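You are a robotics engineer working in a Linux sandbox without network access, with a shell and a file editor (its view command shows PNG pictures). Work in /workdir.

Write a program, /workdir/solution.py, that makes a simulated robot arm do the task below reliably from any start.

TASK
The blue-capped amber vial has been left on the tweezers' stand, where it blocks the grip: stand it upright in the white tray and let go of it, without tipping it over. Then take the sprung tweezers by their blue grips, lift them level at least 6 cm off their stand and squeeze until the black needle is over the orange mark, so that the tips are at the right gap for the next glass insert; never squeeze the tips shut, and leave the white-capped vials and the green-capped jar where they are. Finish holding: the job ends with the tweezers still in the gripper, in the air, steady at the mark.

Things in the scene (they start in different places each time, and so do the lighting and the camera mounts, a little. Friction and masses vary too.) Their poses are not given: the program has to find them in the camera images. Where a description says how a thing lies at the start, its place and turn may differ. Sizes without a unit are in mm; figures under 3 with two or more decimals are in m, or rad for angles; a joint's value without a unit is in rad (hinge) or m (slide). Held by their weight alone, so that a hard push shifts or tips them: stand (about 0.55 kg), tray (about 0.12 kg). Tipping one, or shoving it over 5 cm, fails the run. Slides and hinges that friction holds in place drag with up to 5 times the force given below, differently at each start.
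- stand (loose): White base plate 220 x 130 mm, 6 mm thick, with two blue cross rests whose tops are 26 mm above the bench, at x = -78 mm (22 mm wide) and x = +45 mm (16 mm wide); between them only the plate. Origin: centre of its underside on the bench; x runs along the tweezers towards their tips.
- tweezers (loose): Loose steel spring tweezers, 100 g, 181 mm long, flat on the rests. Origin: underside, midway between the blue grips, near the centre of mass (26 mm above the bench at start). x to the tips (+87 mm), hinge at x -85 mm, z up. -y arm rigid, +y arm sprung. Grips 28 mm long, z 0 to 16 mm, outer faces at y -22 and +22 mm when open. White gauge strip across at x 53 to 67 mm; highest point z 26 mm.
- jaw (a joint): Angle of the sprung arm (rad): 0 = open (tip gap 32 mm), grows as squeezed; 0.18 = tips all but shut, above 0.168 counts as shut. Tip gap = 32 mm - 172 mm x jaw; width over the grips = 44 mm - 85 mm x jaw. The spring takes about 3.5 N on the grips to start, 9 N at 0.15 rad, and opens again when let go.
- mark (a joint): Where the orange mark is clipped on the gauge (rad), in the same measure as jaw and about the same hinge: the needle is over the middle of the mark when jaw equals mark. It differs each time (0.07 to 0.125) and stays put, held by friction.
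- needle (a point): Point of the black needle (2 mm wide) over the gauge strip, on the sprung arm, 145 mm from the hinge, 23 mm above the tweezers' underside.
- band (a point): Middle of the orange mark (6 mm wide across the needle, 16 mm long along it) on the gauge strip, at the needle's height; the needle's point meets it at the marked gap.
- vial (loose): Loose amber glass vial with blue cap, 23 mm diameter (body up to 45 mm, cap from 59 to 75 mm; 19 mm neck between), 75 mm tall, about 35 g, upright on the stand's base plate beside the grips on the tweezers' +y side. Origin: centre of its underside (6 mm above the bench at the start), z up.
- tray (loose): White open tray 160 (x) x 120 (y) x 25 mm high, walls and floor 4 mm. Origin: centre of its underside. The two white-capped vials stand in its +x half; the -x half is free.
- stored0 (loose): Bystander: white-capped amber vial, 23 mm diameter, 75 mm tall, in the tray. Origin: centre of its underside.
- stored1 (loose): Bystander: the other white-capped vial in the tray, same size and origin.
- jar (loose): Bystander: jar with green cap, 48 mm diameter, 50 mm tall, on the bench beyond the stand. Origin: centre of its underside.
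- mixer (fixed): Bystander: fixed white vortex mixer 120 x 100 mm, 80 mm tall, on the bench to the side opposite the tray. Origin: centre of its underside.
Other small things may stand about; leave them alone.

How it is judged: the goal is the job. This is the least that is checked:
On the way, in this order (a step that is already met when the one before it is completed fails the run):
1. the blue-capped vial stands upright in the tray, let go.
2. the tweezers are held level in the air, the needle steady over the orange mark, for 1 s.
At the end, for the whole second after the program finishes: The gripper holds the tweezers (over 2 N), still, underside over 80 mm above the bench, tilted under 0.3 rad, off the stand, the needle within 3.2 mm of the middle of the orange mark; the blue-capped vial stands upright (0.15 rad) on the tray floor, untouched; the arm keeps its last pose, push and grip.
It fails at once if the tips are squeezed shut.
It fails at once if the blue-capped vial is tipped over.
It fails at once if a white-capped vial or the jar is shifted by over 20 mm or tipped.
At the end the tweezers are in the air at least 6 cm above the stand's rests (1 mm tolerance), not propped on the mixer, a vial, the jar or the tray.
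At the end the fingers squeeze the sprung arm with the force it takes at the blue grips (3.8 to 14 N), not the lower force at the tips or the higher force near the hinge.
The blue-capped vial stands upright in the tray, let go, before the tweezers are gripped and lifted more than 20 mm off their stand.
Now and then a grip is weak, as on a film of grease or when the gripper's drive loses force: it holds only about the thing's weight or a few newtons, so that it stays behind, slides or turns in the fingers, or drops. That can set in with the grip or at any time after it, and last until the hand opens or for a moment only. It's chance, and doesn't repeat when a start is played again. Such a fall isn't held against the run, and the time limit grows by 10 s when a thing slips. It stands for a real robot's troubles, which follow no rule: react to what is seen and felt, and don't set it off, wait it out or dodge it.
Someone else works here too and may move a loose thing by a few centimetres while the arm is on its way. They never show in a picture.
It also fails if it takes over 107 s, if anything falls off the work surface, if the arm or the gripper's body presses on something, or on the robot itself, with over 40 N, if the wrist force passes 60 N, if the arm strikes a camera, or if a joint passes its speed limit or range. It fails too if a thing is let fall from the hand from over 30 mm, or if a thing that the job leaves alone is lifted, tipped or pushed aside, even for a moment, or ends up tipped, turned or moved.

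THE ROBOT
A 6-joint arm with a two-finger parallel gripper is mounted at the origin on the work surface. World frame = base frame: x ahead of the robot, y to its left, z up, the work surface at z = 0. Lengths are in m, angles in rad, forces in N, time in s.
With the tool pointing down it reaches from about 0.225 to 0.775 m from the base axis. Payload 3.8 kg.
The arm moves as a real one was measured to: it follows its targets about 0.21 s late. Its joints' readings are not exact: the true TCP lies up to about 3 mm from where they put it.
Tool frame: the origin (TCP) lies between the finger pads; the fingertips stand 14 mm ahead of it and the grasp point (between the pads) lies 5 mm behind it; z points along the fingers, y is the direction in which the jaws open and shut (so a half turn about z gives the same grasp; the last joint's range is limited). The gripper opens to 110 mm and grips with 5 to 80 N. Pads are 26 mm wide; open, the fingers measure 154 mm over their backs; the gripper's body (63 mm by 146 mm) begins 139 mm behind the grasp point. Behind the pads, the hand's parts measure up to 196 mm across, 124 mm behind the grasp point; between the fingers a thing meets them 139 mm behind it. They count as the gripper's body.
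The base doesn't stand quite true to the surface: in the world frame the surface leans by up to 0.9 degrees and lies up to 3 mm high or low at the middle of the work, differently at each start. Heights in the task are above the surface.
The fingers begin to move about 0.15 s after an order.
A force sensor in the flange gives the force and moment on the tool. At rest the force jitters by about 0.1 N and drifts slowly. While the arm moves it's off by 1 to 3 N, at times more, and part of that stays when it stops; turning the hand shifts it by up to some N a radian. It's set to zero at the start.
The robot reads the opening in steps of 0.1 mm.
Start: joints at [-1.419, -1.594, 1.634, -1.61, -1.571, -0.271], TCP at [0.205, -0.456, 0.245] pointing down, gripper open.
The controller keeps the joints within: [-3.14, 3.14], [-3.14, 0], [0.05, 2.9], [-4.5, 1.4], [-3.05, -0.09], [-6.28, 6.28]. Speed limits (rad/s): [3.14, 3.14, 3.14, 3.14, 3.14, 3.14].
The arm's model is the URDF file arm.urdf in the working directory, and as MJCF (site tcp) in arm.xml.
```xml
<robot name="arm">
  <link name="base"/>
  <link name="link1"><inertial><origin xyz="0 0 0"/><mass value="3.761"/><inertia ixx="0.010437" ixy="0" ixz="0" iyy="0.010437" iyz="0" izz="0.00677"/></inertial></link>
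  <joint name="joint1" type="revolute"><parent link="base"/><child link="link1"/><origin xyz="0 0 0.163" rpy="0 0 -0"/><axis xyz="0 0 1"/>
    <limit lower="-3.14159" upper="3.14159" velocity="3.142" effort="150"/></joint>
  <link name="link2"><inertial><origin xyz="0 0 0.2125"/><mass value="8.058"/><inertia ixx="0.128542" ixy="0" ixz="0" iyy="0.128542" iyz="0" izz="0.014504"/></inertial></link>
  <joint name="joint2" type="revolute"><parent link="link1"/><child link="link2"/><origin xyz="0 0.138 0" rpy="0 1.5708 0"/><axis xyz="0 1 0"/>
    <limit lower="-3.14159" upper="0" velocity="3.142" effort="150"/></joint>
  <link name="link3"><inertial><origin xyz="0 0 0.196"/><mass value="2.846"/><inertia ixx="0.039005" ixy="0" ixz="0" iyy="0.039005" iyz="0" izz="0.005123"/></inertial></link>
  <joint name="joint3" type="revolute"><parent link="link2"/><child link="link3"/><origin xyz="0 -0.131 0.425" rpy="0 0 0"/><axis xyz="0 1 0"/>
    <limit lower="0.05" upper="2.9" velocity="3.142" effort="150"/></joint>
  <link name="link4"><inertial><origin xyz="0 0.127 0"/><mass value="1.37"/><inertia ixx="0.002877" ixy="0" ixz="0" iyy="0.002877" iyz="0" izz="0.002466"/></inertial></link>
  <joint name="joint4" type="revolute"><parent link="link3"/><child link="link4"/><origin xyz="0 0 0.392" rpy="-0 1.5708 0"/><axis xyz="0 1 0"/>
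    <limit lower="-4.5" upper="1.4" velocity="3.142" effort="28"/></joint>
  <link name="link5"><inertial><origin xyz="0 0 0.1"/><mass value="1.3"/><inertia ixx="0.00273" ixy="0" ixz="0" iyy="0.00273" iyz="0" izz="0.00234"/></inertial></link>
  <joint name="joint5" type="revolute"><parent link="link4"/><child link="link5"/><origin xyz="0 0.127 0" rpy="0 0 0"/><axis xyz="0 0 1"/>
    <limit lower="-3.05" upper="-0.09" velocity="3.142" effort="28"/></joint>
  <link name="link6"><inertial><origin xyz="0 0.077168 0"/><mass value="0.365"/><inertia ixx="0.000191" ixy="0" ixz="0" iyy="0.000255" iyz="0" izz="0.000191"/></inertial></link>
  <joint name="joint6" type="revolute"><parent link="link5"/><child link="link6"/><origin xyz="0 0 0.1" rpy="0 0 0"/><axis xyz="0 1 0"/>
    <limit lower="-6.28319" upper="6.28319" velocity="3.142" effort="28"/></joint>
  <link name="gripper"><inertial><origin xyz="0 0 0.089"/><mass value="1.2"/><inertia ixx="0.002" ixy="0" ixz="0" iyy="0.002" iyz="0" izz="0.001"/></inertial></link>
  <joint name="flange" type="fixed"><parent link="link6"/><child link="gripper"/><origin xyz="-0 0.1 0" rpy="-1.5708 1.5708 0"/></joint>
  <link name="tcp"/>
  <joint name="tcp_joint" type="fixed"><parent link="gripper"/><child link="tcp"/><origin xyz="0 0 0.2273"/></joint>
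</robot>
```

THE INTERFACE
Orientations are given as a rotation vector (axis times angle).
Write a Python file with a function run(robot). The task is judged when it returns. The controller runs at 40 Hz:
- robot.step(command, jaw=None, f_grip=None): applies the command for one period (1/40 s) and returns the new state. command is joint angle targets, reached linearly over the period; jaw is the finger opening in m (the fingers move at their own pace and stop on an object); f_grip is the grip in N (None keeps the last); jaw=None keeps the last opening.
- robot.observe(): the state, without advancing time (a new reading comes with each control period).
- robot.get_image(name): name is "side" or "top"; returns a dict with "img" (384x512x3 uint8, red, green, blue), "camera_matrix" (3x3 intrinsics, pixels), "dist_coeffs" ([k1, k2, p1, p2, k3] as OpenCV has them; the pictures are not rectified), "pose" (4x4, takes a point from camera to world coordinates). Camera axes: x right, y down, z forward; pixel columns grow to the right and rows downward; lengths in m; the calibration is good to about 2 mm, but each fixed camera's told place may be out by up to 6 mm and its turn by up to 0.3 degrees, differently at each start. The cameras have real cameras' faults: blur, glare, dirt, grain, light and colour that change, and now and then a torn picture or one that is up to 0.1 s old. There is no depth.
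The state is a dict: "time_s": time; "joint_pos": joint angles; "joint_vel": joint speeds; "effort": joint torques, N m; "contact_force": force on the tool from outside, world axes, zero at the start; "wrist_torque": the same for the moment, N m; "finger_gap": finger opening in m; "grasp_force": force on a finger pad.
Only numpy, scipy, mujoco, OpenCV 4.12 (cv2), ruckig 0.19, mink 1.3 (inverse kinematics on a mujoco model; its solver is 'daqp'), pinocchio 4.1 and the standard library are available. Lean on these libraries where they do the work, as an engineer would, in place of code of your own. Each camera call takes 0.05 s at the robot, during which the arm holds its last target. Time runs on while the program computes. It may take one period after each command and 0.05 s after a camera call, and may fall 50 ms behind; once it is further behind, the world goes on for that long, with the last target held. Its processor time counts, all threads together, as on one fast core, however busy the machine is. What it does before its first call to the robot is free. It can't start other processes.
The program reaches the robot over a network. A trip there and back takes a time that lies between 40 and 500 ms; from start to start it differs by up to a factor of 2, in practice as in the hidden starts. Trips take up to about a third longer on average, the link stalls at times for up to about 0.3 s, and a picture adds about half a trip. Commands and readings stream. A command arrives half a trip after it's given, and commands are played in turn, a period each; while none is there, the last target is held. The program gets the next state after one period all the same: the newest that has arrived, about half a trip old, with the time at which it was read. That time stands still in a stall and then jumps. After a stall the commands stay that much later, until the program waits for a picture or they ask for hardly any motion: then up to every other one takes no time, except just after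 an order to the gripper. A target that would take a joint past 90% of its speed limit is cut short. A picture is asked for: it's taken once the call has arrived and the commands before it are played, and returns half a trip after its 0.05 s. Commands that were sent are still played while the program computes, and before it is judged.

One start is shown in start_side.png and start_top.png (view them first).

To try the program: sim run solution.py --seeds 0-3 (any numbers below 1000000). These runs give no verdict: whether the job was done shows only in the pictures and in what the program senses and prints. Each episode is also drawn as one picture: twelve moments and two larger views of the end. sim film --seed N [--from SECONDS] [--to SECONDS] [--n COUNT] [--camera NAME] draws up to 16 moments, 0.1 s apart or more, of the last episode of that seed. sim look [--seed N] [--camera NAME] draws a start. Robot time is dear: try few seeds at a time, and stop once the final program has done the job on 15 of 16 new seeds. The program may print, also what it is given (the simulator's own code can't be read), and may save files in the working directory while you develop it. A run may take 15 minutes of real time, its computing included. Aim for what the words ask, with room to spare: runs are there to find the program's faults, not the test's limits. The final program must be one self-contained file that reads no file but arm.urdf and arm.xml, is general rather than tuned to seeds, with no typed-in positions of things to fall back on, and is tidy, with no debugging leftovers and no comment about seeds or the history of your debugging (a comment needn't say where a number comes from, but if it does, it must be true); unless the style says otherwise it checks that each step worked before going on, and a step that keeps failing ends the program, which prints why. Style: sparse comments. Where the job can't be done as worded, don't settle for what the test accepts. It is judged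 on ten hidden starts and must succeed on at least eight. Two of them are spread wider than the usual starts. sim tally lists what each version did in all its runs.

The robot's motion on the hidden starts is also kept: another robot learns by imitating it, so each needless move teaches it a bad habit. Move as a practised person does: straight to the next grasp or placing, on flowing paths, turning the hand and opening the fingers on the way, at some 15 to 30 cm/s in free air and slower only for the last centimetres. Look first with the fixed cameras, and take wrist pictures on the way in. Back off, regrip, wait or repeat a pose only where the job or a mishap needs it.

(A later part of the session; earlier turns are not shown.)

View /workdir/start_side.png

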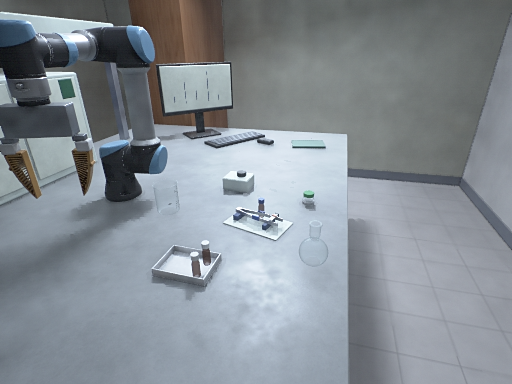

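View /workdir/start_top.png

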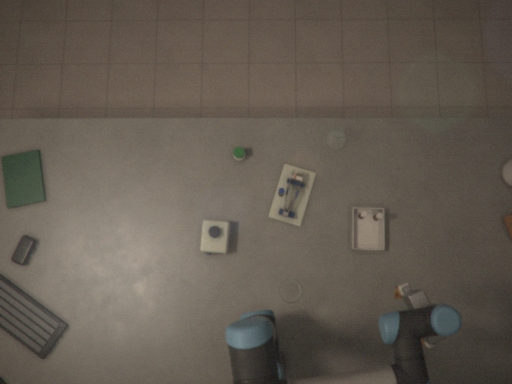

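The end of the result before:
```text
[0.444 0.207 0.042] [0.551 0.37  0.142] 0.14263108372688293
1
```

```bash
cd /workdir && cat solution.py
```

```bash
cd /workdir && ls; sim tally
```

```text
"""Stands the blue-capped vial in the tray, then holds the tweezers squeezed to the orange mark.

Things are located by fitting drawings of them to both cameras' pictures. The cameras are registered on the
arm itself just above each grasp, which removes their calibration error.
"""
import cv2
import mink
import mujoco
import numpy as np
from scipy.spatial.transform import Rotation

cv2.setNumThreads(1)
MM = 1e-3

# ---------------------------------------------------------------- shapes (mm)

HINGE = np.array([-85.0, 0.0, 0.0])
REST_TOP, PLATE_TOP, TRAY_FLOOR = 26 * MM, 6 * MM, 4 * MM

# Rough colours, the bench being 1; each picture's own colours are fitted.
PAINT = {
    'bench': (1, 1, 1), 'plate': (1.4, 1.4, 1.4), 'rest': (.4, .5, .85), 'steel': (.8, .8, .8),
    'block': (1, 1, 1), 'grip': (.45, .55, 1.1), 'strip': (1.3, 1.3, 1.25), 'mark': (1.4, .8, .5),
    'needle': (.25, .25, .25), 'cap': (.45, .6, 1.2), 'amber': (.6, .38, .3), 'floor': (1.3, 1.3, 1.3),
    'wall': (1.2, 1.2, 1.2), 'finger': (.75, .52, .3), 'mount': (.9, .9, .9), 'housing': (.4, .4, .4),
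    'wrist': (.9, 1.25, 1.45)}
LABEL = {name: 2 * i for i, name in enumerate(PAINT)}  # a prism's end face; the next label is its sides
TO_YCC = np.array([[1 / 3, 1 / 3, 1 / 3], [-.5, 0, .5], [1 / 3, -2 / 3, 1 / 3]], np.float32)
ROUGH = np.repeat(list(PAINT.values()), 2, 0) @ TO_YCC.T
TRUST = np.repeat([(.1, 10, 10) if name in ('steel', 'needle') else (.1, .1, .1) for name in PAINT], 2, 0)


def prism(outline, lo, hi, paint):
    return np.array([(*p, z) for z in (lo, hi) for p in outline], float), LABEL[paint]


def box(x0, x1, y0, y1, lo, hi, paint):
    return prism([(x0, y0), (x1, y0), (x1, y1), (x0, y1)], lo, hi, paint)


def bar(a, b, width, lo, hi, paint):
    a, b = np.array(a, float), np.array(b, float)
    n = (b - a)[::-1] * (-1, 1) * width / 2 / np.linalg.norm(b - a)
    return prism([a - n, b - n, b + n, a + n], lo, hi, paint)


def ring(radius, n=12):
    a = np.arange(n) * 2 * np.pi / n
    return radius * np.c_[np.cos(a), np.sin(a)]


def swung(solids, angle):
    c, s = np.cos(angle), np.sin(angle)
    return [((v - HINGE) @ [[c, -s, 0], [s, c, 0], [0, 0, 1]] + HINGE, k) for v, k in solids]


STAND = [box(-110, 110, -65, 65, 0, 6, 'plate'), box(-89, -67, -29.5, 29.5, 6, 26, 'rest'),
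         box(37, 53, -33.3, 33.3, 6, 26, 'rest')]
BLOCK = [box(-93.1, -76.7, -10, 10, 0, 13.6, 'block')]
RIGID = [bar((-76.7, -7.3), (-10, -18.3), 3.8, 0, 11.4, 'steel'), bar((10, -19.1), (87, -17.5), 3.8, 0, 11.4, 'steel'),
         box(-14, 14, -22, -17.7, 0, 16, 'grip'), box(53, 67, -23.4, 26.5, 18.3, 19.8, 'strip')]
SPRUNG = [bar((-76.7, 7.3), (-10, 18.3), 3.8, 0, 11.4, 'steel'), bar((10, 19.1), (87, 17.5), 3.8, 0, 11.4, 'steel'),
          bar((-14, 18.6), (14, 21), 4.3, 0, 16, 'grip')]
MARK = [box(52, 68, 15.3, 21.3, 19.8, 22.3, 'mark')]
NEEDLE = [box(68.5, 71.5, 17.1, 19.5, 11.4, 25.9, 'needle'), box(57.9, 70, 17.3, 19.3, 24.4, 25.9, 'needle')]
VIAL = [prism(ring(10.8), 3.5, 46.5, 'amber'), prism(ring(9.5), 46.5, 59, 'amber'), prism(ring(10.3), 59, 75, 'cap')]
TRAY = [box(-80, 80, -60, 60, 0, 4, 'floor')]
WALLS = [box(-80, -76, -60, 60, 0, 25, 'wall'), box(76, 80, -60, 60, 0, 25, 'wall'),
         box(-80, 80, -60, -56, 0, 25, 'wall'), box(-80, 80, 56, 60, 0, 25, 'wall')]
# A finger's axes: out from the pad, along the finger, across the pad.
FINGER = [prism([(0, 14), (1.5, 14), (10, 0), (19, -20), (27, -40), (33, -60), (37, -80), (39, -106), (0, -106)],
                -13, 13, 'finger'), box(12, 42, -130, -106, -14, 14, 'mount')]
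BODY = box(-27, 27, -73, 73, -215, -144, 'mount')[0] * MM
# The last wrist housing and its blue cap, which is bevelled and cut at a slant.
WRIST = [prism(ring(38, 20) + (0, 3), *part) for part in ((-45, 30, 'housing'), (24, 49, 'wrist'), (49, 54, 'wrist'))]
WRIST[1][0][:20, 2] -= ring(17, 20)[:, 0]
WRIST[2][0][20:, :2] = ring(33, 20) + (0, 3)


def turn(pose):
    return Rotation.from_euler('ZYX', pose[3:6]).as_matrix()


def placed(solids, origin, R):
    return [(v @ (R.T * MM) + origin, k) for v, k in solids]


def groups(name, scene, view):
    """A thing as (point that gives the drawing order, solids) pairs; None is drawn first."""
    if name == 'hand':
        p, R = view.tcp
        pads = [(p + s * R[:, 1] * view.gap / 2, np.c_[s * R[:, 1], R[:, 2], R[:, 0]]) for s in (-1, 1)]
        return [(o - 10 * MM * R[:, 2], placed(FINGER, o, axes)) for o, axes in pads]
    if name == 'wrist':
        return [(view.wrist[0], placed(WRIST, *view.wrist))]
    p, R = scene[name][:3], turn(scene[name])
    if name == 'stand':
        return [(None, placed(STAND, p, R))]
    if name == 'tray':
        return [(None, placed(TRAY, p, R))] + [(w[0].mean(0), [w]) for w in placed(WALLS, p, R)]
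    if name == 'tweezers':
        jaw, mark = scene['gauge']
        parts = BLOCK + swung(SPRUNG, jaw) + RIGID + swung(MARK, mark) + swung(NEEDLE, jaw)
        return [(p + 8 * MM * R[:, 2], placed(parts, p, R))]
    return [(p + 45 * MM * R[:, 2], placed(VIAL, p, R))]


# ---------------------------------------------------------------- pictures

CENTRE = np.s_[128:288:3, 128:384:3]


def fill(mask, pixels, value):
    cv2.fillConvexPoly(mask, cv2.convexHull(pixels.round().astype(np.int32)), value)


class View:
    """One picture, white-balanced, with the arm's pose when it was taken."""

    def __init__(self, name, shot, tcp, joints, gap):
        self.name, self.tcp, self.gap = name, tcp, gap
        self.K, self.dist = np.array(shot['camera_matrix']), np.array(shot['dist_coeffs'])
        pose = np.array(shot['pose'])
        self.R, self.eye = pose[:3, :3], pose[:3, 3]

        rgb = shot['img'].astype(np.float32)
        grey = np.median(rgb[CENTRE], (0, 1)).astype(np.float32) + 1
        rgb = np.minimum(rgb / grey, 255 / grey.max())
        self.img = cv2.GaussianBlur(cv2.transform(rgb, TO_YCC), (0, 0), .6)
        light = cv2.blur(self.img[..., 0], (21, 21)) + .05
        tint = self.img[..., 1] / light
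        self.cues = {'bright': np.clip(self.img[..., 0] / light - 1, -.3, .3),
                     'blue': np.clip(tint, -.02, .15), 'amber': np.clip(-tint, -.02, .15)}

        _, base, shoulder, elbow, wrist1, wrist2, wrist3, flange = joints.copy()
        axis, out = tcp[1][:, 2], (wrist3 - wrist2) / np.linalg.norm(wrist3 - wrist2)
        self.wrist = wrist3, np.c_[out, np.cross(out, axis), -axis]
        self.hidden = np.zeros(rgb.shape[:2], np.uint8)
        fill(self.hidden, self.project(BODY @ tcp[1].T + tcp[0]), 1)
        for a, b, radius in [(shoulder, elbow + shoulder - base, .06), (elbow, wrist1, .065), (wrist1, wrist2, .055),
                             (wrist2, wrist3, .055), (wrist3 - .02 * axis, flange - .035 * axis, .047)]:
            ends = self.project(np.array([a, b])).round().astype(int).tolist()
            depth = min((a - self.eye) @ self.R[:, 2], (b - self.eye) @ self.R[:, 2])
            cv2.line(self.hidden, *ends, 1, int(2 * radius * self.K[0, 0] / depth))

    def project(self, points, shift=(0, 0)):
        c = (points - self.eye) @ self.R
        xy = c[..., :2] / c[..., 2:]
        x, y = xy[..., :1], xy[..., 1:]
        k1, k2, p1, p2, k3 = self.dist
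        r2 = x * x + y * y
        xy = xy * (1 + r2 * (k1 + r2 * (k2 + r2 * k3)) + 2 * (p1 * y + p2 * x)) + r2 * (p2, p1)
        return xy * self.K[[0, 1], [0, 1]] + self.K[:2, 2] + shift

    def free(self, shift):
        """1 where the arm doesn't hide the scene."""
        moved = cv2.warpAffine(self.hidden, np.c_[np.eye(2), shift], self.hidden.shape[::-1])
        return 1 - cv2.dilate(moved, np.ones((3, 3), np.uint8)).astype(np.float32)


class Patch:
    """The part of a view around some things, compared with a drawing of them."""
    FINE = 4

    def __init__(self, view, scene, focus, things, margin=5):
        self.view, self.things = view, things
        shift = scene[view.name][:2]
        uv = view.project(np.vstack([v for n in focus for _, g in groups(n, scene, view) for v, _ in g]), shift)
        limit = view.img.shape[1::-1]
        self.lo = np.clip(uv.min(0) - margin, 0, np.subtract(limit, 8)).astype(int)
        hi = np.clip(uv.max(0) + margin + 1, self.lo + 8, limit).astype(int)
        window = np.s_[self.lo[1]:hi[1], self.lo[0]:hi[0]]
        self.img, self.free = view.img[window], view.free(shift)[window]
        if 'wrist' in focus:
            self.free = np.ones_like(self.free)
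        self.size = tuple((hi - self.lo).tolist())
        self.weight, self.gain = self.free.copy(), np.ones_like(self.free)
        self.cache, self.table, self.area = {}, None, None

    def outlines(self, name, scene):
        key = (name, *scene[self.view.name][:2], *scene.get(name, ()), *(scene['gauge'] if name == 'tweezers' else ()))
        if key not in self.cache:
            self.cache[key] = out = []
            for anchor, solids in groups(name, scene, self.view):
                points = np.vstack([v for v, _ in solids])
                uv = self.view.project(points, scene[self.view.name][:2])
                uv = (((uv - self.lo + .5) * self.FINE - .5) * 16).round().astype(np.int32)
                polygons, i = [], 0
                for v, label in solids:
                    n = len(v) // 2
                    far_end = (v[n] - v[0]) @ (self.view.eye - v[0]) > 0
                    polygons += [(cv2.convexHull(uv[i:i + 2 * n]), label + 1),
                                 (uv[i + n:i + 2 * n] if far_end else uv[i:i + n], label)]
                    i += 2 * n
                out.append((np.inf if anchor is None else np.linalg.norm(anchor - self.view.eye), polygons))
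        return self.cache[key]

    def labels(self, scene):
        canvas = np.zeros((self.size[1] * self.FINE, self.size[0] * self.FINE), np.uint8)
        for _, polygons in sorted((g for n in self.things for g in self.outlines(n, scene)), key=lambda g: -g[0]):
            for polygon, label in polygons:
                cv2.fillConvexPoly(canvas, polygon, label, cv2.LINE_8, 4)
        return canvas

    def blurred(self, img, scene):
        return cv2.GaussianBlur(img, (9, 9), max(scene[self.view.name][2], .4))

    def draw(self, scene):
        fine = cv2.LUT(cv2.merge([self.labels(scene)] * 3), self.table)
        return self.blurred(cv2.resize(fine, self.size, interpolation=cv2.INTER_AREA), scene)

    def compare(self, scene):
        """Fits colours and shading; returns the residual and its weights."""
        labels, (w, h), n = self.labels(scene), self.size, len(ROUGH)
        pixel = np.arange(h * self.FINE)[:, None] // self.FINE * w + np.arange(w * self.FINE) // self.FINE
        used = np.flatnonzero(np.bincount(labels.ravel(), minlength=n) + (np.arange(n) == 0))
        index = np.zeros(n, int)
        index[used] = np.arange(len(used))
        cover = np.bincount((pixel * len(used) + index[labels]).ravel(), minlength=h * w * len(used))
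        cover = self.blurred(cover.reshape(h, w, -1).astype(np.float32) / self.FINE ** 2, scene).reshape(h, w, -1)
        near = cv2.dilate((cover[..., 0] < .9).astype(np.uint8), np.ones((5, 5), np.uint8)) * self.free
        A = cover.reshape(h * w, -1)
        for _ in range(2):
            weight = self.weight * near
            seen = self.img / self.gain[..., None]
            Aw = A.T * weight.ravel()
            normal, sums = Aw @ A, Aw @ seen.reshape(-1, 3) + (TRUST * ROUGH)[used]
            colours = np.array([np.linalg.solve(normal + np.diag(TRUST[used, c]), sums[:, c]) for c in range(3)]).T
            drawn = (A @ colours).reshape(h, w, 3).astype(np.float32)
            light = [cv2.GaussianBlur(self.weight * a[..., 0], (0, 0), 4) + 1e-3 for a in (self.img, drawn)]
            self.gain = np.clip(light[0] / light[1], .3, 2)
            residual = self.img / self.gain[..., None] - drawn
            spread = np.sqrt(np.tensordot(weight, residual ** 2, 2) / (weight.sum() + 1)) + .003
            self.weight = (self.free / (1 + ((residual / spread) ** 2).sum(2) / 25)).astype(np.float32)
        self.table = np.zeros((256, 1, 3), np.float32)
        self.table[used, 0] = colours
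        self.area = np.zeros(n)
        self.area[used] = A.T @ self.free.ravel()
        return residual, np.sqrt(self.weight * near)[..., None] / spread

    def contrast(self, scene):
        """How much the tweezers' parts, drawn at the scene's pose, stand out from what is around them."""
        self.weight, self.gain = self.free.copy(), np.ones_like(self.free)
        self.compare(scene)
        faces = [LABEL[paint] + i for paint in ('steel', 'block', 'strip', 'mark') for i in (0, 1)]
        area = self.area[faces]
        return area ** 3 / (area + 3) ** 2 @ ((self.table[faces, 0] - self.table[0, 0]) ** 2 @ (1, 9, 0))


def tints(patches, paint, pixels=3):
    """How strongly a paint shows its colour in each patch where it is in sight (about 0.5 if it is there)."""
    faces = slice(LABEL[paint], LABEL[paint] + 2)
    return [p.area[faces] @ p.table[faces, 0, 1] / (p.area[faces].sum() + 3) / ROUGH[faces][0, 1]
            for p in patches if p.area[faces].sum() > pixels]


def shows(patches, paint, least=.15):
    return max(tints(patches, paint), default=0) > least


STEP = {'top': (.25, .25, .1), 'side': (.25, .25, .1), 'gauge': (.008, .008), 'vial': (MM,) * 3 + (.03,) * 3}
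LINKED = 3  # neighbouring pixels' errors are not independent


def fit(views, scene, doubt, focus, things, rounds=5):
    """Refines the scene's entries named in doubt (prior spreads; 0 is fixed). Returns patches and spreads."""
    patches = [Patch(v, scene, focus, things) for v in views]
    free = [(name, i) for name, spreads in doubt.items() for i, s in enumerate(spreads) if s]
    prior = np.array([doubt[name][i] for name, i in free])
    steps = np.array([STEP.get(name, (MM,) * 3 + (.015,) * 3)[i] for name, i in free])
    moved = np.zeros(len(free))
    slopes = {}
    for count in range(rounds):
        H, g = np.diag(prior ** -2.), -moved / prior ** 2
        for patch in patches:
            residual, weight = patch.compare(scene)
            if count % 2 == 0:
                slopes[patch] = np.zeros((len(free), residual.size), np.float32)
                for row, (name, i), step in zip(slopes[patch], free, steps):
                    if name in ('top', 'side') and name != patch.view.name:
                        continue
                    nudge = np.eye(len(scene[name]))[i] * step
                    more, less = (patch.draw({**scene, name: scene[name] + d}) for d in (nudge, -nudge))
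                    row[:] = (more - less).ravel() / (2 * step)
            weight = (weight / LINKED).ravel()
            J = slopes[patch] * weight
            H += J @ J.T
            g += J @ (residual.ravel() * weight)
        change = np.clip(np.linalg.solve(H, g), -4 * steps, 4 * steps)
        moved += change
        for (name, i), d in zip(free, change):
            scene[name][i] += d
        if np.all(abs(change) < .15 * steps):
            break
    return patches, dict(zip(free, np.sqrt(np.diag(np.linalg.inv(H)))))
< truncated lines 296-537 >
...iews, self, {'tweezers': (.003, .003, .01, .04, .2, .02)}, ['tweezers'], things, 8)
        doubt = {'tweezers': (.002, .002, .002, .02, .02, .01), 'gauge': (.01, .01)}
        return shows(fit(views, self, doubt, ['tweezers'], things, 4)[0], 'mark', .1)


# ---------------------------------------------------------------- arm

DT, SETTLE = 1 / 40, .35
FREE_AIR, NEAR, CREEP = .28, .10, .005
GRASP_POINT = np.array([0, 0, -5 * MM])
GRIP_FORCE = 15
UP = np.array([0, 0, 1., 0, 0])


def along(pose):
    """Direction of the fingers for a hand pose (x, y, z, heading, lean), as a change of that pose."""
    heading, lean = pose[3:]
    return np.array([np.sin(lean) * np.cos(heading), np.sin(lean) * np.sin(heading), -np.cos(lean), 0, 0])


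def at_height(pose, z):
    return np.r_[pose[:2], z, pose[3:]]


class Arm:
    def __init__(self, robot):
        self.model = mujoco.MjModel.from_xml_path('arm.xml')
        self.data = mujoco.MjData(self.model)
        self.ik = mink.Configuration(self.model)
        self.task = mink.FrameTask('tcp', 'site', position_cost=1, orientation_cost=.3)
        self.limits = [mink.ConfigurationLimit(self.model)]
        self.robot, self.state = robot, robot.observe()
        self.ik.update(np.array(self.state['joint_pos']))
        R = self.tcp()[1]
        self.pose = np.r_[self.grasp_point(), np.arctan2(-R[1, 0], -R[0, 0]), 0]
        self.jaw, self.exposure = self.gap, {}

    @property
    def gap(self):
        return self.state['finger_gap']

    @property
    def pinch(self):
        return self.state['grasp_force']

    @property
    def push(self):
        return self.state['contact_force'][2]

    def tcp(self):
        self.data.qpos[:] = self.state['joint_pos']
        mujoco.mj_kinematics(self.model, self.data)
        return self.data.site_xpos[0].copy(), self.data.site_xmat[0].reshape(3, 3).copy()

    def grasp_point(self):
        p, R = self.tcp()
        return p + R @ GRASP_POINT

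    def step(self, pose=None, jaw=None):
        if pose is not None:
            R = Rotation.from_euler('ZY', [pose[3], np.pi - pose[4]]).as_matrix()
            tcp = pose[:3] - R @ GRASP_POINT
            self.task.set_target(mink.SE3.from_rotation_and_translation(mink.SO3.from_matrix(R), tcp))
            for _ in range(2):
                self.ik.integrate_inplace(mink.solve_ik(self.ik, [self.task], 1, 'daqp', 1e-5, limits=self.limits), 1)
            self.pose = np.array(pose)
        if jaw == self.jaw:
            jaw = None
        self.jaw = self.jaw if jaw is None else jaw
        self.state = self.robot.step(self.ik.q, jaw, GRIP_FORCE)

    def wait(self, seconds, until=None):
        for _ in range(round(seconds / DT)):
            if until and until():
                return True
            self.step()
        return False

    def move(self, *legs, jaw=None, abort=None):
        """Flows through (pose, speed) legs, setting the fingers on the way. False if aborted."""
        poses = np.array([self.pose] + [pose for pose, _ in legs])
        lengths = np.linalg.norm(np.diff(poses, axis=0) * (1, 1, 1, .2, .2), axis=1)
        times = np.r_[0, np.cumsum(lengths / [speed for _, speed in legs] + 1e-6)]
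        window = np.hanning(21)[1:-1]
        ticks = np.arange(1 - len(window), times[-1] / DT + len(window)) * DT
        path = np.array([np.interp(ticks, times, column) for column in poses.T]).T
        i, stop, aborted = len(window), len(path), False
        while i < stop:
            i += 1
            self.step(window @ path[i - len(window):i] / window.sum(), jaw)
            if abort and not aborted and abort():
                path[i:], stop, aborted = path[i - 1], min(stop, i + len(window)), True
        return not aborted

    def fingers(self, gap, speed):
        for jaw in np.linspace(self.jaw, gap, int(abs(gap - self.jaw) / speed / DT) + 2)[1:]:
            self.step(jaw=jaw)

    def fingers_stopped(self, below):
        """Waits until the fingers are reported at rest with a gap under the given one."""
        trail = []

        def stopped():
            trail.append((self.state['time_s'], self.gap))
            before = [gap for time, gap in trail if time < trail[-1][0] - .07]
            return self.gap < below and before and abs(before[-1] - self.gap) < .2 * MM
        return self.wait(1.5, stopped)

    def picture(self, name):
        """Takes a picture, and a second one if the first is washed out for that camera."""
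        for _ in range(2):
            shot = self.robot.get_image(name)
            level, usual = np.median(shot['img'][CENTRE]), self.exposure.get(name, 0)
            self.exposure[name] = min(level, usual or level)
            if level < max(225, 1.1 * usual):
                break
        self.state = self.robot.observe()
        return View(name, shot, self.tcp(), self.data.xpos, self.gap)

    def look(self, settle=SETTLE):
        self.wait(settle)
        return [self.picture(name) for name in BOTH]


# ---------------------------------------------------------------- the job

VIAL_OPENING, TWEEZER_OPENING, TWEEZER_HOLD = 50 * MM, 64 * MM, 39.5 * MM
CAP_HEIGHT = 68 * MM
CARRY_HEIGHT = CAP_HEIGHT + 90 * MM  # the vial's foot clears the stored vials
TRAVEL_HEIGHT, FINGER_DEPTH, HOVER, LIFT = 130 * MM, 23 * MM, 70 * MM, 85 * MM
TRIES = 4


class Failure(Exception):
    pass


def gap_for(jaw):
    """Finger opening for an angle of the sprung arm: 1 mm under the width over the grips."""
    return (43 - 85 * jaw) * MM


class Job:
    def __init__(self, robot):
        self.scene = Scene()
        self.arm = Arm(robot)
        self.top_camera = None

    def run(self):
        self.top_camera = self.see('the stand, the vial and the tray', self.scene.survey, settle=0)[0].eye
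        self.repeat('stand the vial in the tray', self.move_vial)
        self.repeat('hold the tweezers at the mark', self.hold_tweezers)

    def repeat(self, what, attempt):
        for count in range(TRIES):
            trouble = attempt(again=count > 0)
            if not trouble:
                return
            print(f'At {self.arm.state["time_s"]:.1f} s: {trouble}.')
        raise Failure(f'could not {what} in {TRIES} tries')

    def see(self, what, find, settle=SETTLE):
        for pause in (settle, 0, 0):
            views = self.arm.look(pause)
            if find(views):
                return views
        raise Failure(f'cannot see {what}')

    def hand_at(self, point, heading):
        """A hand pose that leans back far enough for the top camera to see past the gripper's body."""
        radial = np.arctan2(point[1], point[0])
        heading = radial + (heading - radial + np.pi / 2) % np.pi - np.pi / 2
        sight = point - self.top_camera
        lean = np.arctan2(sight[0] * np.cos(heading) + sight[1] * np.sin(heading), -sight[2])
        return np.r_[point, heading, np.clip(lean + .28, .25, .46)]

    def travel(self, goal, jaw):
        """Goes to a pose, keeping above the things on the bench."""
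        start, legs = self.arm.pose, []
        if np.linalg.norm((goal - start)[:2]) > .07:
            high = max(TRAVEL_HEIGHT, goal[2])
            if start[2] < high - .02:
                start = start + (high - start[2]) / along(start)[2] * along(start)
                legs.append((start, .2))
            height = max(high, goal[2] + .4 * (start[2] - goal[2]))
            legs.append((at_height(goal + .2 * (start - goal), height), FREE_AIR))
        self.arm.move(*legs, (goal, FREE_AIR if legs else .15), jaw=jaw)

    def reach(self, what, grasp, find, opening):
        """Looks from just above a thing, follows it if it has been moved, and lowers the open fingers round it."""
        def located(views):
            self.scene.register(views)
            return find(views)

        for _ in range(TRIES):
            aim = grasp()
            self.travel(aim - HOVER * along(aim), opening)
            self.see(what, located)
            goal = grasp()
            if np.linalg.norm((goal - aim)[:3]) < .025:
                self.arm.move((goal - .045 * along(goal), .15), (goal, NEAR))
                return goal
        raise Failure(f'{what} will not stay in one place')

    def vial_grasp(self):
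        return self.hand_at(self.scene['vial'][:3] + (0, 0, CAP_HEIGHT), self.scene['stand'][3])

    def vial_lost(self):
        return self.arm.gap < 15 * MM

    def move_vial(self, again):
        arm, scene = self.arm, self.scene

        def find(views):
            return scene.see_vial(views, scene['vial'], .06) if again else scene.see_vial_on_stand(views)

        if again:
            self.see('the vial standing upright', lambda views: scene.see_vial(views, *WORK_AREA))
            if scene.in_tray(scene['vial']):
                return None
        grasp = self.reach('the vial', self.vial_grasp, find, VIAL_OPENING)

        arm.fingers(12 * MM, .07)
        arm.fingers_stopped(below=30 * MM)
        if self.vial_lost() or arm.pinch < GRIP_FORCE / 2:
            arm.fingers(VIAL_OPENING, .1)
            self.travel(grasp - HOVER * along(grasp), VIAL_OPENING)
            return 'no firm grip on the vial'

        def located(views):
            scene.register(views)
            scene['vial'] = np.r_[arm.grasp_point() - (0, 0, CAP_HEIGHT), grasp[3], 0, 0]
            found = scene.see_tray(views)
            scene.see_held_vial(views)
            return found

        over = np.r_[scene.tray_spot()[:2], scene['tray'][2] + CARRY_HEIGHT, grasp[3:]]
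        if arm.move((at_height(grasp, over[2]), .2), (over, FREE_AIR), abort=self.vial_lost):
            self.see('the tray', located)
        if self.vial_lost() or not self.set_down():
            arm.move((at_height(arm.pose, over[2]), .2), jaw=VIAL_OPENING)
            return 'the vial slipped out of the fingers'
        return None

    def set_down(self):
        """Lowers the vial until the tray bears it and lets go."""
        arm, scene = self.arm, self.scene
        hang = scene['vial'][:3] - arm.grasp_point()
        slid = hang[2] < -CAP_HEIGHT - 4 * MM
        hang[2] = hang[2] - 3 * MM if slid else -CAP_HEIGHT
        place = np.r_[scene.tray_spot() - hang, arm.pose[3:]]
        unloaded, pushes = arm.push, []

        def borne():
            pushes.append(arm.push - unloaded)
            return np.mean(pushes[-3:]) > 3

        def arrived():
            return arm.grasp_point()[2] < place[2] + .03 and np.abs(arm.state['joint_vel']).max() < .03

        if arm.move((at_height(place, arm.pose[2] - .01), .15), (place + .012 * UP, .18), (place - .5 * MM * UP, .05),
                    abort=self.vial_lost):
            arm.wait(1.2, arrived)
        # A slippery grip passes on no force, so the depth is bounded too; the cameras check the vial afterwards.
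        while not (borne() or self.vial_lost()) and arm.pose[2] > place[2] - 9 * MM:
            arm.step(arm.pose - CREEP * DT * UP)
        if self.vial_lost():
            return False
        for pose in np.linspace(arm.pose, at_height(place, arm.grasp_point()[2]), 5)[1:]:
            arm.step(pose)
        arm.fingers(VIAL_OPENING, .1)
        arm.wait(.1)
        return True

    def tweezer_grasp(self):
        pose = self.scene['tweezers']
        R = turn(pose)
        point = pose[:3] + R @ (-1.5 * MM, 0, 12 * MM)
        under = max(self.scene.support(point + R @ (0, y, 0), margin=.014) for y in (-.03, .03))
        point[2] = max(point[2], under + FINGER_DEPTH + 2 * MM)
        return self.hand_at(point, pose[3])

    def tweezers_lost(self):
        return self.arm.pinch < .5

    def squeeze_failing(self):
        return self.arm.gap > TWEEZER_HOLD + 1.5 * MM or self.arm.pinch < 3.8

    def hold_tweezers(self, again):
        arm, scene = self.arm, self.scene

        def find(views):
            return scene.see_tweezers(views, dropped=again) and (again or scene.see_vial_in_tray(views))

        grasp = self.reach('the tweezers, with the vial upright in the tray', self.tweezer_grasp, find, TWEEZER_OPENING)
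        arm.fingers(TWEEZER_HOLD, .06)
        arm.fingers_stopped(below=47 * MM)
        if self.squeeze_failing() or arm.pinch > 9:
            arm.fingers(TWEEZER_OPENING, .08)
            return 'no proper grip on the tweezers'

        lying = scene['tweezers']
        rise = scene['stand'][2] + REST_TOP + LIFT - lying[2]
        held = grasp + (0, 0, rise, 0, lying[4] * np.cos(grasp[3] - lying[3]))
        trouble = 'the tweezers slipped out of the fingers'
        if arm.move((held, .15), abort=self.tweezers_lost):
            # Squeezing draws the rigid arm in towards the middle.
            scene['tweezers'] = np.r_[lying[:3] + (0, 0, rise) + 4 * MM * turn(lying)[:, 1], lying[3] + .03, 0, 0]
            trouble = self.squeeze()
        if trouble:
            if not self.tweezers_lost():
                arm.move((grasp + .015 * UP, .15), (grasp, .06), jaw=TWEEZER_HOLD, abort=self.tweezers_lost)
            arm.fingers(TWEEZER_OPENING, .08)
            scene['tweezers'] = lying
        return trouble

    def squeeze(self):
        """Squeezes to the mark and checks by feel and by eye that the tweezers are steady there."""
        arm, scene = self.arm, self.scene
        height, mark = scene['tweezers'][2], scene.mark()
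        jaw = mark

        def giving_way():
            return self.squeeze_failing() or arm.gap > arm.jaw + .9 * MM

        for _ in range(3):
            arm.fingers(gap_for(jaw), .02)
            before = scene['tweezers'].copy()
            views = arm.look()
            if self.squeeze_failing():
                return 'the grip on the tweezers gave way'
            readable = scene.see_held_tweezers(views, jaw)
            if arm.wait(.25, giving_way):
                return 'the grip on the tweezers gave way'
            pose, past = scene['tweezers'], scene['gauge'][0] - scene['gauge'][1]
            if pose[2] < height - 10 * MM or abs(pose[4]) > .18:
                return 'the tweezers slid in the fingers'
            steady = pose[2] > before[2] - 4 * MM and abs(pose[4] - before[4]) < .07
            if readable and steady and abs(past) < .013:
                print(f'Holding the tweezers {(pose[2] - scene["stand"][2]) / MM:.0f} mm above the bench, '
                      f'pitched {pose[4]:+.2f} rad, with {arm.pinch:.1f} N; '
                      f'the needle is {145 * past:+.1f} mm from the mark at {mark:.3f} rad.')
                return None
            if readable and steady:
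                jaw = np.clip(jaw - .6 * past, mark - .012, mark + .012)
        if not steady:
            return 'the tweezers keep creeping in the fingers'
        print(f'Holding the tweezers squeezed to {jaw:.3f} rad for a mark read as {mark:.3f} rad; '
              'the cameras could not confirm the needle.')
        return None


def run(robot):
    try:
        Job(robot).run()
    except Failure as why:
        print(f'Stopped: {why}.')
```

```text
arm.urdf
arm.xml
data
dev
lk
pics
solution.py
start_side.png
start_top.png
version 1, dev/grab.py: 2 runs, on seeds 0-1; peak wrist force 0 N, highest fall 0 mm, largest shift of a thing to be left alone 0 mm
version 2, dev/explore.py: 1 runs, on seeds 1; peak wrist force 21 N, highest fall 0 mm, largest shift of a thing to be left alone 0 mm
version 3, dev/try.py: 3 runs, on seeds 0-2; peak wrist force 18 N, highest fall 0 mm, largest shift of a thing to be left alone 0 mm
version 4, dev/try.py: 6 runs, on seeds 3-8; peak wrist force 14 N, highest fall 1 mm, largest shift of a thing to be left alone 0 mm
version 5, dev/try.py: 8 runs, on seeds 9-16; peak wrist force 14 N, highest fall 0 mm, largest shift of a thing to be left alone 0 mm
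version 6, dev/try.py: 1 runs, on seeds 17; peak wrist force 1 N, highest fall 0 mm, largest shift of a thing to be left alone 0 mm
version 7, dev/try.py: 2 runs, on seeds 18-19; peak wrist force 16 N, highest fall 49 mm, largest shift of a thing to be left alone 0 mm
version 8, dev/try.py: 1 runs, on seeds 17; peak wrist force 9 N, highest fall 0 mm, largest shift of a thing to be left alone 0 mm
version 9, dev/try.py: 2 runs, on seeds 20-21; peak wrist force 8 N, highest fall 63 mm, largest shift of a thing to be left alone 0 mm
The program as it stands hasn't run.
```

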